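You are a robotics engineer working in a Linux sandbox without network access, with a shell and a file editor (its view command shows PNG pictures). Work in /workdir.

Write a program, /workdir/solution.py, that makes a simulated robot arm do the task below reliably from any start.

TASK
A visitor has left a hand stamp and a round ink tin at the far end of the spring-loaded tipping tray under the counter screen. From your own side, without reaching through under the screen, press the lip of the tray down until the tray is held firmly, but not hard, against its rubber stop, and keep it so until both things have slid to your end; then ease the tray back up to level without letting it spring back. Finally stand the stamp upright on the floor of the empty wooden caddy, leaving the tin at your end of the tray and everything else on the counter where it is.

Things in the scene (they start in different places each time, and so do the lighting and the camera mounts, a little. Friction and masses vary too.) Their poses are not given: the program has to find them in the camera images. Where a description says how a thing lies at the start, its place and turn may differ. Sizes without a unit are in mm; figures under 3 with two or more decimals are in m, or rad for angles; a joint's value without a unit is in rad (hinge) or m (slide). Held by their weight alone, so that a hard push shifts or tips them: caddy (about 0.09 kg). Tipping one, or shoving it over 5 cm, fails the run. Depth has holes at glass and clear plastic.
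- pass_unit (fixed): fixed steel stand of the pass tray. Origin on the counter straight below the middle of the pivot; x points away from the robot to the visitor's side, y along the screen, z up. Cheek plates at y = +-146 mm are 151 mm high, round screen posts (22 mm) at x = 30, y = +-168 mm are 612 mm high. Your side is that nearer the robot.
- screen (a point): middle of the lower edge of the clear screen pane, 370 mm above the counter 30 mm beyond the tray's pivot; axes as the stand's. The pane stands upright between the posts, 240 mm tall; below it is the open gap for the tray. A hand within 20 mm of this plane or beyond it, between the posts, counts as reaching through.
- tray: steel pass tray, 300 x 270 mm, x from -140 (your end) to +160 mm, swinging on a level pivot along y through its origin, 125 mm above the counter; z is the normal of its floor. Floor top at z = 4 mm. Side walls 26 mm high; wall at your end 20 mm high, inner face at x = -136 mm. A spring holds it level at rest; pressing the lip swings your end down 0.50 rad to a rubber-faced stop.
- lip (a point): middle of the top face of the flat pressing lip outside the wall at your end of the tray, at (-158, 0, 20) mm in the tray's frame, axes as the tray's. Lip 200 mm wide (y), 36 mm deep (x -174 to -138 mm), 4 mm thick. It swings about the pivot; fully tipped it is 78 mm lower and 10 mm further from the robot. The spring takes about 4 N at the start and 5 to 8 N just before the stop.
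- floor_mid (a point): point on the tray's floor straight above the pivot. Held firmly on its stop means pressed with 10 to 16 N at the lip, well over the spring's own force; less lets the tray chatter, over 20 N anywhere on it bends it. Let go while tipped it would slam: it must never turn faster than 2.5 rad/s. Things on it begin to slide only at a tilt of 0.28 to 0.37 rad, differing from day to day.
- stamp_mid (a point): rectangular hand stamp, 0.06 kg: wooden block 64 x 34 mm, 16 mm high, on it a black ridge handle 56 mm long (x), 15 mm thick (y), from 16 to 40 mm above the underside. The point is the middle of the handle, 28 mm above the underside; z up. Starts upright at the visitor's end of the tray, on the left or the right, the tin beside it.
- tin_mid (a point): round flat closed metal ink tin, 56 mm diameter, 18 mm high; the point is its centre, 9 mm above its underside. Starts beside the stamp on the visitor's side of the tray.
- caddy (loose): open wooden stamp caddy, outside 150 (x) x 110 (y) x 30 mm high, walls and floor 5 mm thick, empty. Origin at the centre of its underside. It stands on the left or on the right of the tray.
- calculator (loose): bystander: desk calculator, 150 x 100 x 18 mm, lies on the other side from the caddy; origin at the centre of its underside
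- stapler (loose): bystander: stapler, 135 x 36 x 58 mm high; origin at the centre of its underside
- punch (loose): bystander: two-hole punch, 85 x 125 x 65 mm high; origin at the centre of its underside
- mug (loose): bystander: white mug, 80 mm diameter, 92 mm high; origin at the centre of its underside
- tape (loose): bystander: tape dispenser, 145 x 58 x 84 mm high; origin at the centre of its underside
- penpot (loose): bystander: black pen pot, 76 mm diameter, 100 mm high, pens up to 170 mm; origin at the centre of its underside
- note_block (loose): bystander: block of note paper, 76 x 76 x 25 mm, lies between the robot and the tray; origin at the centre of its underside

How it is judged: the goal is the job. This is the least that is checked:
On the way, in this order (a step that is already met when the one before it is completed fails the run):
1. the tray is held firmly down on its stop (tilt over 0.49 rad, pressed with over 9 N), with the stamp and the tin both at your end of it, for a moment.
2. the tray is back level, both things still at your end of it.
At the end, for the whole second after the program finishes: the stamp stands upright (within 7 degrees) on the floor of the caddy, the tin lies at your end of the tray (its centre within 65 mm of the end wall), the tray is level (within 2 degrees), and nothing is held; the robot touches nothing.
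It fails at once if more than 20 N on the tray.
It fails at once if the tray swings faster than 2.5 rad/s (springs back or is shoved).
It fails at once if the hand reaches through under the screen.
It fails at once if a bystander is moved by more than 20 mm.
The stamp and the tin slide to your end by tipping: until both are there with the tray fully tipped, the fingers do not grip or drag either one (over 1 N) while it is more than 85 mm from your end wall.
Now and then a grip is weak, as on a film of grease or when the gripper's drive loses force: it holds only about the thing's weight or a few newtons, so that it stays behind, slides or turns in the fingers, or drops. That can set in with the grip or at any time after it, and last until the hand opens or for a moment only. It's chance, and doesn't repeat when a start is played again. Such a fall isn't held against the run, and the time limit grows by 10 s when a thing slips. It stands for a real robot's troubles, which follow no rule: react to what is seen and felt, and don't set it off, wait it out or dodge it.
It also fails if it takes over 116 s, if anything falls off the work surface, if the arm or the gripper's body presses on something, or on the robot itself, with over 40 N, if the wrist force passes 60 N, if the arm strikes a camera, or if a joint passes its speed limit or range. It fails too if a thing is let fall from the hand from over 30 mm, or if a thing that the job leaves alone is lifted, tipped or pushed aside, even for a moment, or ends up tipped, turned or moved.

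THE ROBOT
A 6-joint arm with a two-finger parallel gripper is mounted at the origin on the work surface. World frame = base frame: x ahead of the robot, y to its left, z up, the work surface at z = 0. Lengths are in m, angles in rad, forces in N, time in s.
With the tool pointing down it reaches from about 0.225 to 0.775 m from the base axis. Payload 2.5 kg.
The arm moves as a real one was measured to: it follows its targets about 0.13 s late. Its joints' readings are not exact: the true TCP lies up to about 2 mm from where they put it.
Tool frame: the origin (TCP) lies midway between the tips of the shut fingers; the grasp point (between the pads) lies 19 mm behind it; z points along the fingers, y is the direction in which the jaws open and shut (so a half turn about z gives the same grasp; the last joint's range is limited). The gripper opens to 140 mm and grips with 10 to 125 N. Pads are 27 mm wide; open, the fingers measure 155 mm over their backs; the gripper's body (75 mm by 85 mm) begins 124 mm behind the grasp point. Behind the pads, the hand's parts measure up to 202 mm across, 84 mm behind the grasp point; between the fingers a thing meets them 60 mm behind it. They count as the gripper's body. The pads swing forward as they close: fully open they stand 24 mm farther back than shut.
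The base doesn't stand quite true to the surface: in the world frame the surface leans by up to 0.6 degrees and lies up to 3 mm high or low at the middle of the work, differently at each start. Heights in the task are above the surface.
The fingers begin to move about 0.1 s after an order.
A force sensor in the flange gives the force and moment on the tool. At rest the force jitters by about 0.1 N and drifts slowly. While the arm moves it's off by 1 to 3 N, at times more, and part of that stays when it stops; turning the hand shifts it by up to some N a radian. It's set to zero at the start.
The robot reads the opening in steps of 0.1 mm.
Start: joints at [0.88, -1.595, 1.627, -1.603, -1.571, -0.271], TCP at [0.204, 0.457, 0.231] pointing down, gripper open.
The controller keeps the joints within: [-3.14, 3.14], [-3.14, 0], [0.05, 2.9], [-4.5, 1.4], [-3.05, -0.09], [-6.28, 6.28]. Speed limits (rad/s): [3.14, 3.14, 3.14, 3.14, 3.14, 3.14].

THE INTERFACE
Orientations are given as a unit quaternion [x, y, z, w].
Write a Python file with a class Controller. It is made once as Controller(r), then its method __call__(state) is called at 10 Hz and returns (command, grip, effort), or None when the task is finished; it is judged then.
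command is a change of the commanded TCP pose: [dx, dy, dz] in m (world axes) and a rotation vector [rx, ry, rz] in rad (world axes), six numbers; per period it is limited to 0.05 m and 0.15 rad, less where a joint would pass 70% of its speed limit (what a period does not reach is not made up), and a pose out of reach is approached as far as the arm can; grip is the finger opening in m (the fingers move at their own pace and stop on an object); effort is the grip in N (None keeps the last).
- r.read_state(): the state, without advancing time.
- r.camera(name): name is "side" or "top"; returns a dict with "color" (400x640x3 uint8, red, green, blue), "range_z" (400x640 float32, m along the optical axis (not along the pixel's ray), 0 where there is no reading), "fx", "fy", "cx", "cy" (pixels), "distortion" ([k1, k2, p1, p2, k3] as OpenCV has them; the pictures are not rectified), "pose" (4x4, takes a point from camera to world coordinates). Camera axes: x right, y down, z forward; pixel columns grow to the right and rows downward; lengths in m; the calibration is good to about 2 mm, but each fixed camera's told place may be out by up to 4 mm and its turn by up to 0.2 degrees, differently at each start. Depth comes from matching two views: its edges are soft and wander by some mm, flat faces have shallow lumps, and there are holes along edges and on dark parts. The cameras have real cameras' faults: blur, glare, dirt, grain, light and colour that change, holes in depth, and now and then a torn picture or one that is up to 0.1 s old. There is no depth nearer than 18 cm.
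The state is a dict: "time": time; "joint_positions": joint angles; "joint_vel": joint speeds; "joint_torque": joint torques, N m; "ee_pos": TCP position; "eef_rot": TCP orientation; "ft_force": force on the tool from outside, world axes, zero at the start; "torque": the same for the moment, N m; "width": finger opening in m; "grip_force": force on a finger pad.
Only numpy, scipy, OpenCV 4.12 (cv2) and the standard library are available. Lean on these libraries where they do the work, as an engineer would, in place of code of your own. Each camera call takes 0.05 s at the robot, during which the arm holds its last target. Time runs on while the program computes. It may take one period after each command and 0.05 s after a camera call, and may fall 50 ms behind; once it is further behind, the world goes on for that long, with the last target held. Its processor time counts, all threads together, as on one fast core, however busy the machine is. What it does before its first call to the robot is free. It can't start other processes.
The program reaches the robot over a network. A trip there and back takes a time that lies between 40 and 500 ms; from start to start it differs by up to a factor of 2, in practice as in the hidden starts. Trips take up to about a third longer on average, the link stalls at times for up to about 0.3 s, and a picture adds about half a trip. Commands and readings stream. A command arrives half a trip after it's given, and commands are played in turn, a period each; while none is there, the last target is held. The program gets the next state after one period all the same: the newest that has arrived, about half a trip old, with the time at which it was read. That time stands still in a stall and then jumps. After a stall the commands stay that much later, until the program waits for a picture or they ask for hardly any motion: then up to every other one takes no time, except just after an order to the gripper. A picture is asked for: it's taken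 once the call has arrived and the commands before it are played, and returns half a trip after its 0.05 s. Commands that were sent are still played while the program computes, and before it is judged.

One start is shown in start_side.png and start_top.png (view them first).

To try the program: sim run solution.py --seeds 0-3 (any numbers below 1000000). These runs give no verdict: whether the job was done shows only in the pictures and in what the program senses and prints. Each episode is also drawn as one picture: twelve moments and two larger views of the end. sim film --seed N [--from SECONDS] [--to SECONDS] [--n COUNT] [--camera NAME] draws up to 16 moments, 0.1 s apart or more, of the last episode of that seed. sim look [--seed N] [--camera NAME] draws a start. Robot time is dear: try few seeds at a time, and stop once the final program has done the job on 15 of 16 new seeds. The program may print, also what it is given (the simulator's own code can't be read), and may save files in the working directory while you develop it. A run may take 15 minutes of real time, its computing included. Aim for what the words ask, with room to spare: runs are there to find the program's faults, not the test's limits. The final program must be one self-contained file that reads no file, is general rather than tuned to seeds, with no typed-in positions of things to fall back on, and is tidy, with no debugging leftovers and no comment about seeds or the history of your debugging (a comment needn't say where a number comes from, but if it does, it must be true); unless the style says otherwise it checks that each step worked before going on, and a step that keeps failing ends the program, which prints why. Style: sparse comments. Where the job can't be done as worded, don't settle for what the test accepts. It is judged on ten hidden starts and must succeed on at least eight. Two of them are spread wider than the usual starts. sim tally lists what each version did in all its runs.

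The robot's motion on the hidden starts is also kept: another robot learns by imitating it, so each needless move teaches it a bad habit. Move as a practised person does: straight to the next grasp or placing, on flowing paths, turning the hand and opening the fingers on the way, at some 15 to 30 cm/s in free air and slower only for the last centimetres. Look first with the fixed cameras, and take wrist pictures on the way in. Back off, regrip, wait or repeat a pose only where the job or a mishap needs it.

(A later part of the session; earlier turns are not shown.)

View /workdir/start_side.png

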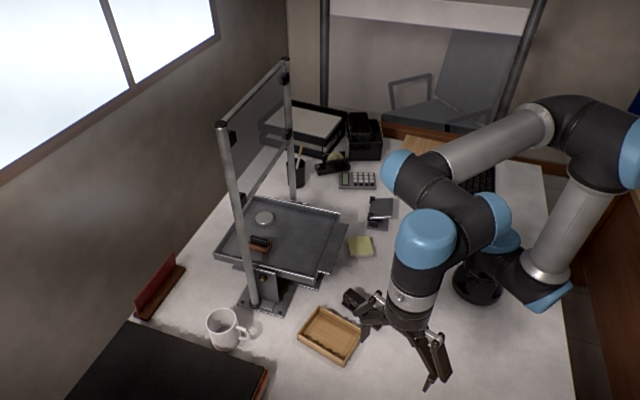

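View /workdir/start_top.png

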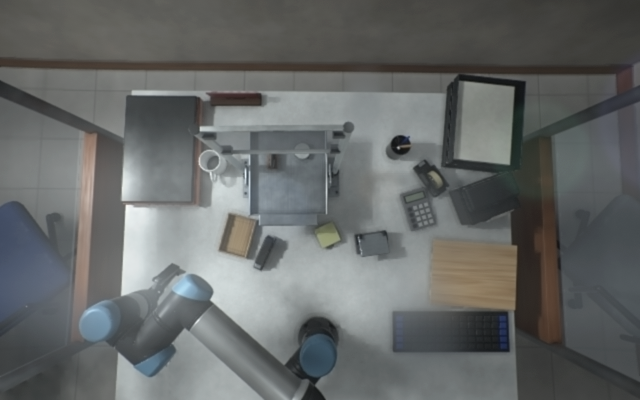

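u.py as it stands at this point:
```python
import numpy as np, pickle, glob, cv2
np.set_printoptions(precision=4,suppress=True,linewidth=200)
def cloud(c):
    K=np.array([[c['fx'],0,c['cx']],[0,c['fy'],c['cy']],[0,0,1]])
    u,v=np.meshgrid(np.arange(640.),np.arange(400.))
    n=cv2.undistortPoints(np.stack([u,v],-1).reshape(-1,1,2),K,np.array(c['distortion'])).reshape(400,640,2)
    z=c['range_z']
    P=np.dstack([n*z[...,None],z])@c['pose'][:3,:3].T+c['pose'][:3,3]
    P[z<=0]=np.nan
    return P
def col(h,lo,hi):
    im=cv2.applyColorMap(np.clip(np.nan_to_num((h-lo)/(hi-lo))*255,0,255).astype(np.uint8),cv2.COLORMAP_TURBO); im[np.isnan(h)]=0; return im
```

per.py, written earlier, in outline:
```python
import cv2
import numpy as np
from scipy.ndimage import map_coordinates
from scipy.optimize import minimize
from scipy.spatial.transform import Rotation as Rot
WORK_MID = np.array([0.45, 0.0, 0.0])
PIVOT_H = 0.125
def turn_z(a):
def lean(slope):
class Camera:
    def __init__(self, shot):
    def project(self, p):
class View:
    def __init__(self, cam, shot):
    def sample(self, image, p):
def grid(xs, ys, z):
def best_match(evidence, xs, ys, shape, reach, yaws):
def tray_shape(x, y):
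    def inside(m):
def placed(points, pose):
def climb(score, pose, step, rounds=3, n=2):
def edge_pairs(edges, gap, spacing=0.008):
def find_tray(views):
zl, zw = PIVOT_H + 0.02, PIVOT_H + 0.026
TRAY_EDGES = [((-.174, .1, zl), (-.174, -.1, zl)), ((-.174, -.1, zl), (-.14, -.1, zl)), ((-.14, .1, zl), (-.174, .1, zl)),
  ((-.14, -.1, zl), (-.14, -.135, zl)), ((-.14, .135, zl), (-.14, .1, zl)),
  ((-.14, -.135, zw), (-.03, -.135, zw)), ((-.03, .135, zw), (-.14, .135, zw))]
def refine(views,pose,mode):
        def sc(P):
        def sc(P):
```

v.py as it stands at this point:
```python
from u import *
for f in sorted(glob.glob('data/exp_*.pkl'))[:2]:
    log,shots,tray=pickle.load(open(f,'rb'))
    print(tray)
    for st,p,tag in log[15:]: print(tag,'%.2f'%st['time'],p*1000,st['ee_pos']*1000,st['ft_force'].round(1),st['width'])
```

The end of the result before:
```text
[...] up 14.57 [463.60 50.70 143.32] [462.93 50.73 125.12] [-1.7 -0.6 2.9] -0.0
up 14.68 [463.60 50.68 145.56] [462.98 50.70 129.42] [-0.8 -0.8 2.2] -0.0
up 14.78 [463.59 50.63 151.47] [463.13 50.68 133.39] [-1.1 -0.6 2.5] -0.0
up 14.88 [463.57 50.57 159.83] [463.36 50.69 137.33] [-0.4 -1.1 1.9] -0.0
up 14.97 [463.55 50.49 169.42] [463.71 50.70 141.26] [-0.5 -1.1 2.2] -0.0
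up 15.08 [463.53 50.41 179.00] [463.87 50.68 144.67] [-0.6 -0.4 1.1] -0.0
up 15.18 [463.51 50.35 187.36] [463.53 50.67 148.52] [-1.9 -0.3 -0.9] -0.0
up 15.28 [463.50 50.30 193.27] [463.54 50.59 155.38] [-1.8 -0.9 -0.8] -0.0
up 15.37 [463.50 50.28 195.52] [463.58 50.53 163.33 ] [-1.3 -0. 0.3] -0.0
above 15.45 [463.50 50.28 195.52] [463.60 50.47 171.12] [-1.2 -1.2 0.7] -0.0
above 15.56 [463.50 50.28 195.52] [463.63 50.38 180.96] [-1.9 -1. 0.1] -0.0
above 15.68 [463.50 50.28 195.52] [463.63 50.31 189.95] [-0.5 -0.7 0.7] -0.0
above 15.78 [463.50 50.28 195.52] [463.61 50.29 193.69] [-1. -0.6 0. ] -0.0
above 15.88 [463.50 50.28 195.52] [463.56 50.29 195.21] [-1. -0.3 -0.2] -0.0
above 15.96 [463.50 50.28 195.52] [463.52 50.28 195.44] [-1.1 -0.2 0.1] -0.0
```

View /workdir/pics/film_12_1.png

```bash
cd /workdir; cat > v.py <<'E'
from u import *
from per import *
import matplotlib
E
python3 v.py; cat > v.py <<'E'
from u import *
from per import *
rows=[]
for f in sorted(glob.glob('data/exp_*.pkl')):
    log,shots,tray=pickle.load(open(f,'rb'))
    L=[l for l in log if l[2] in('creep','hold')]
    z=np.array([l[0]['ee_pos'][2] for l in L])*1000;F=np.array([l[0]['ft_force'] for l in L])
    F0=np.mean([l[0]['ft_force'] for l in log[27:32]],0)
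    n=(F-F0)@[-np.sin(.5),0,np.cos(.5)]
    m=n>10
    print(F0,np.polyfit(z[m],n[m],1),z[-1]-L[-1][1][2]*1000,n[-1],n[20:30].mean(), [round(l[0]['ee_pos'][2]*1000,1) for l in log[28:] if l[0]['ft_force'][2]-F0[2]>2][:1],z[m][0])
    ims=[]
    for tag,sh in shots[1:]:
        for c in sh:
            cam=Camera(c); uv=cam.project(np.array([tray[0]-.1,tray[1],.12])).astype(int)
            sl=np.s_[uv[1]-55:uv[1]+55,uv[0]-60:uv[0]+60]
            ims.append(cv2.resize(c['color'][sl][...,::-1],None,fx=4,fy=4,interpolation=cv2.INTER_CUBIC))
    rows.append(np.hstack(ims))
cv2.imwrite('pics/t.png',np.vstack(rows))
E
python3 v.py
```

View /workdir/pics/t.png

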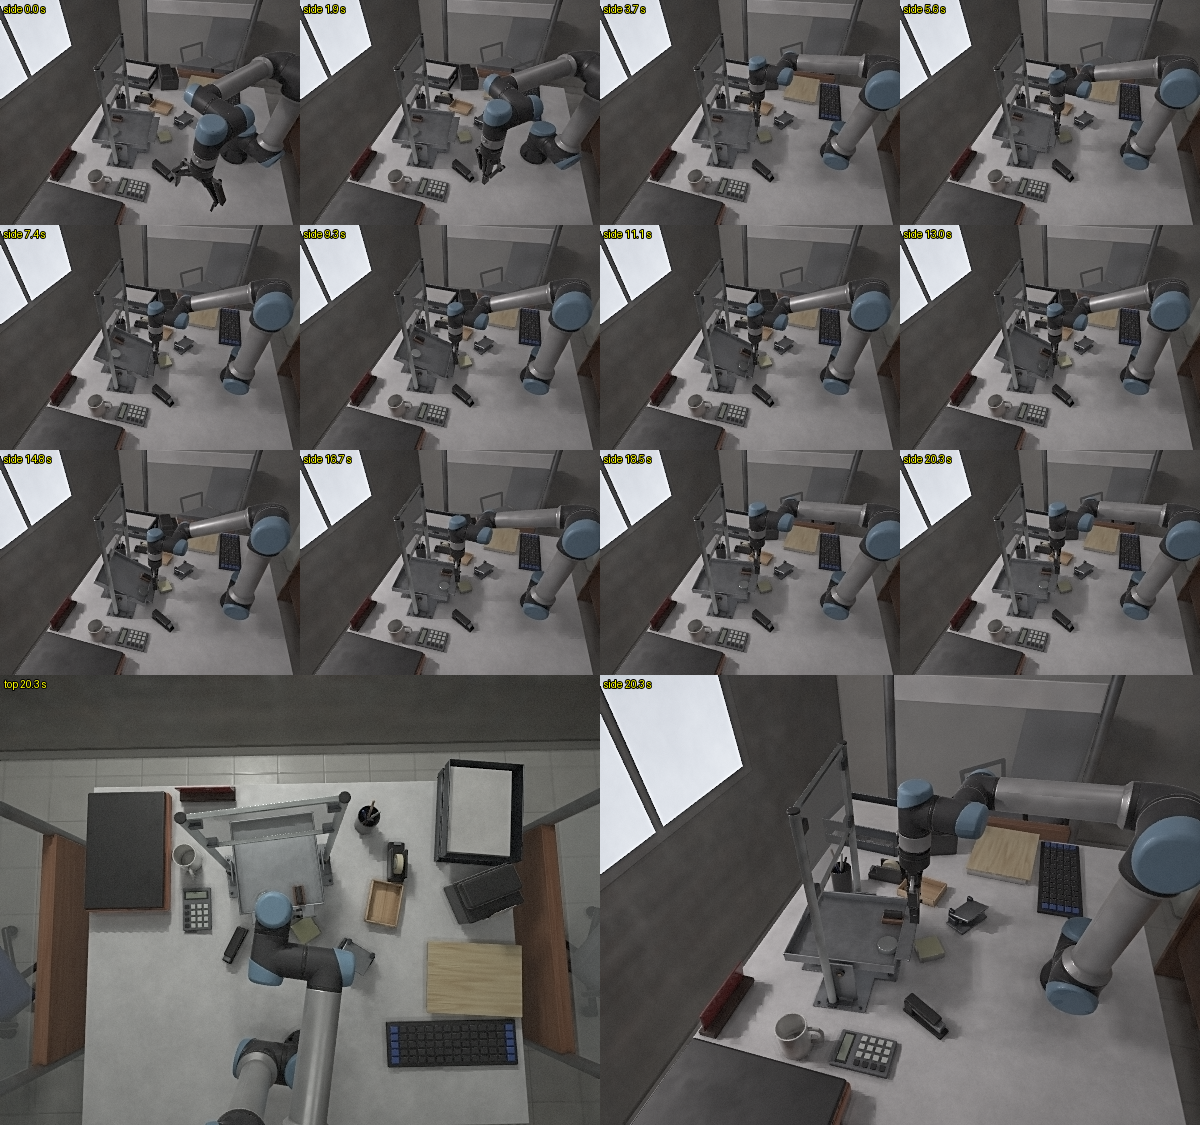

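```text
[ 3.9532 -4.5984  0.0286] [-14.2905 963.3152] 0.6753031469704354 20.770909664481767 6.16557454079707 [np.float64(147.5)] 66.60724027132609
[-0.7824 -1.2368  0.3265] [ -15.8127 1078.329 ] 0.6728881121566985 26.933986968952908 6.196912885439955 [np.float64(142.6)] 67.45307159991994
[ 0.0911 -1.3428  0.0072] [-15.7148 985.3544] 0.4754075286498889 29.83214915737742 5.421267338766615 [np.float64(142.1)] 61.9940441891377
[-3.3994  0.0149 -0.2925] [-15.2979 992.6883] 0.6395462262020715 26.852358478680024 7.822802652660255 [np.float64(144.4)] 64.21687114503673
Traceback (most recent call last):
  File "/workdir/v.py", line 3, in <module>
    import matplotlib
ModuleNotFoundError: No module named 'matplotlib'
```

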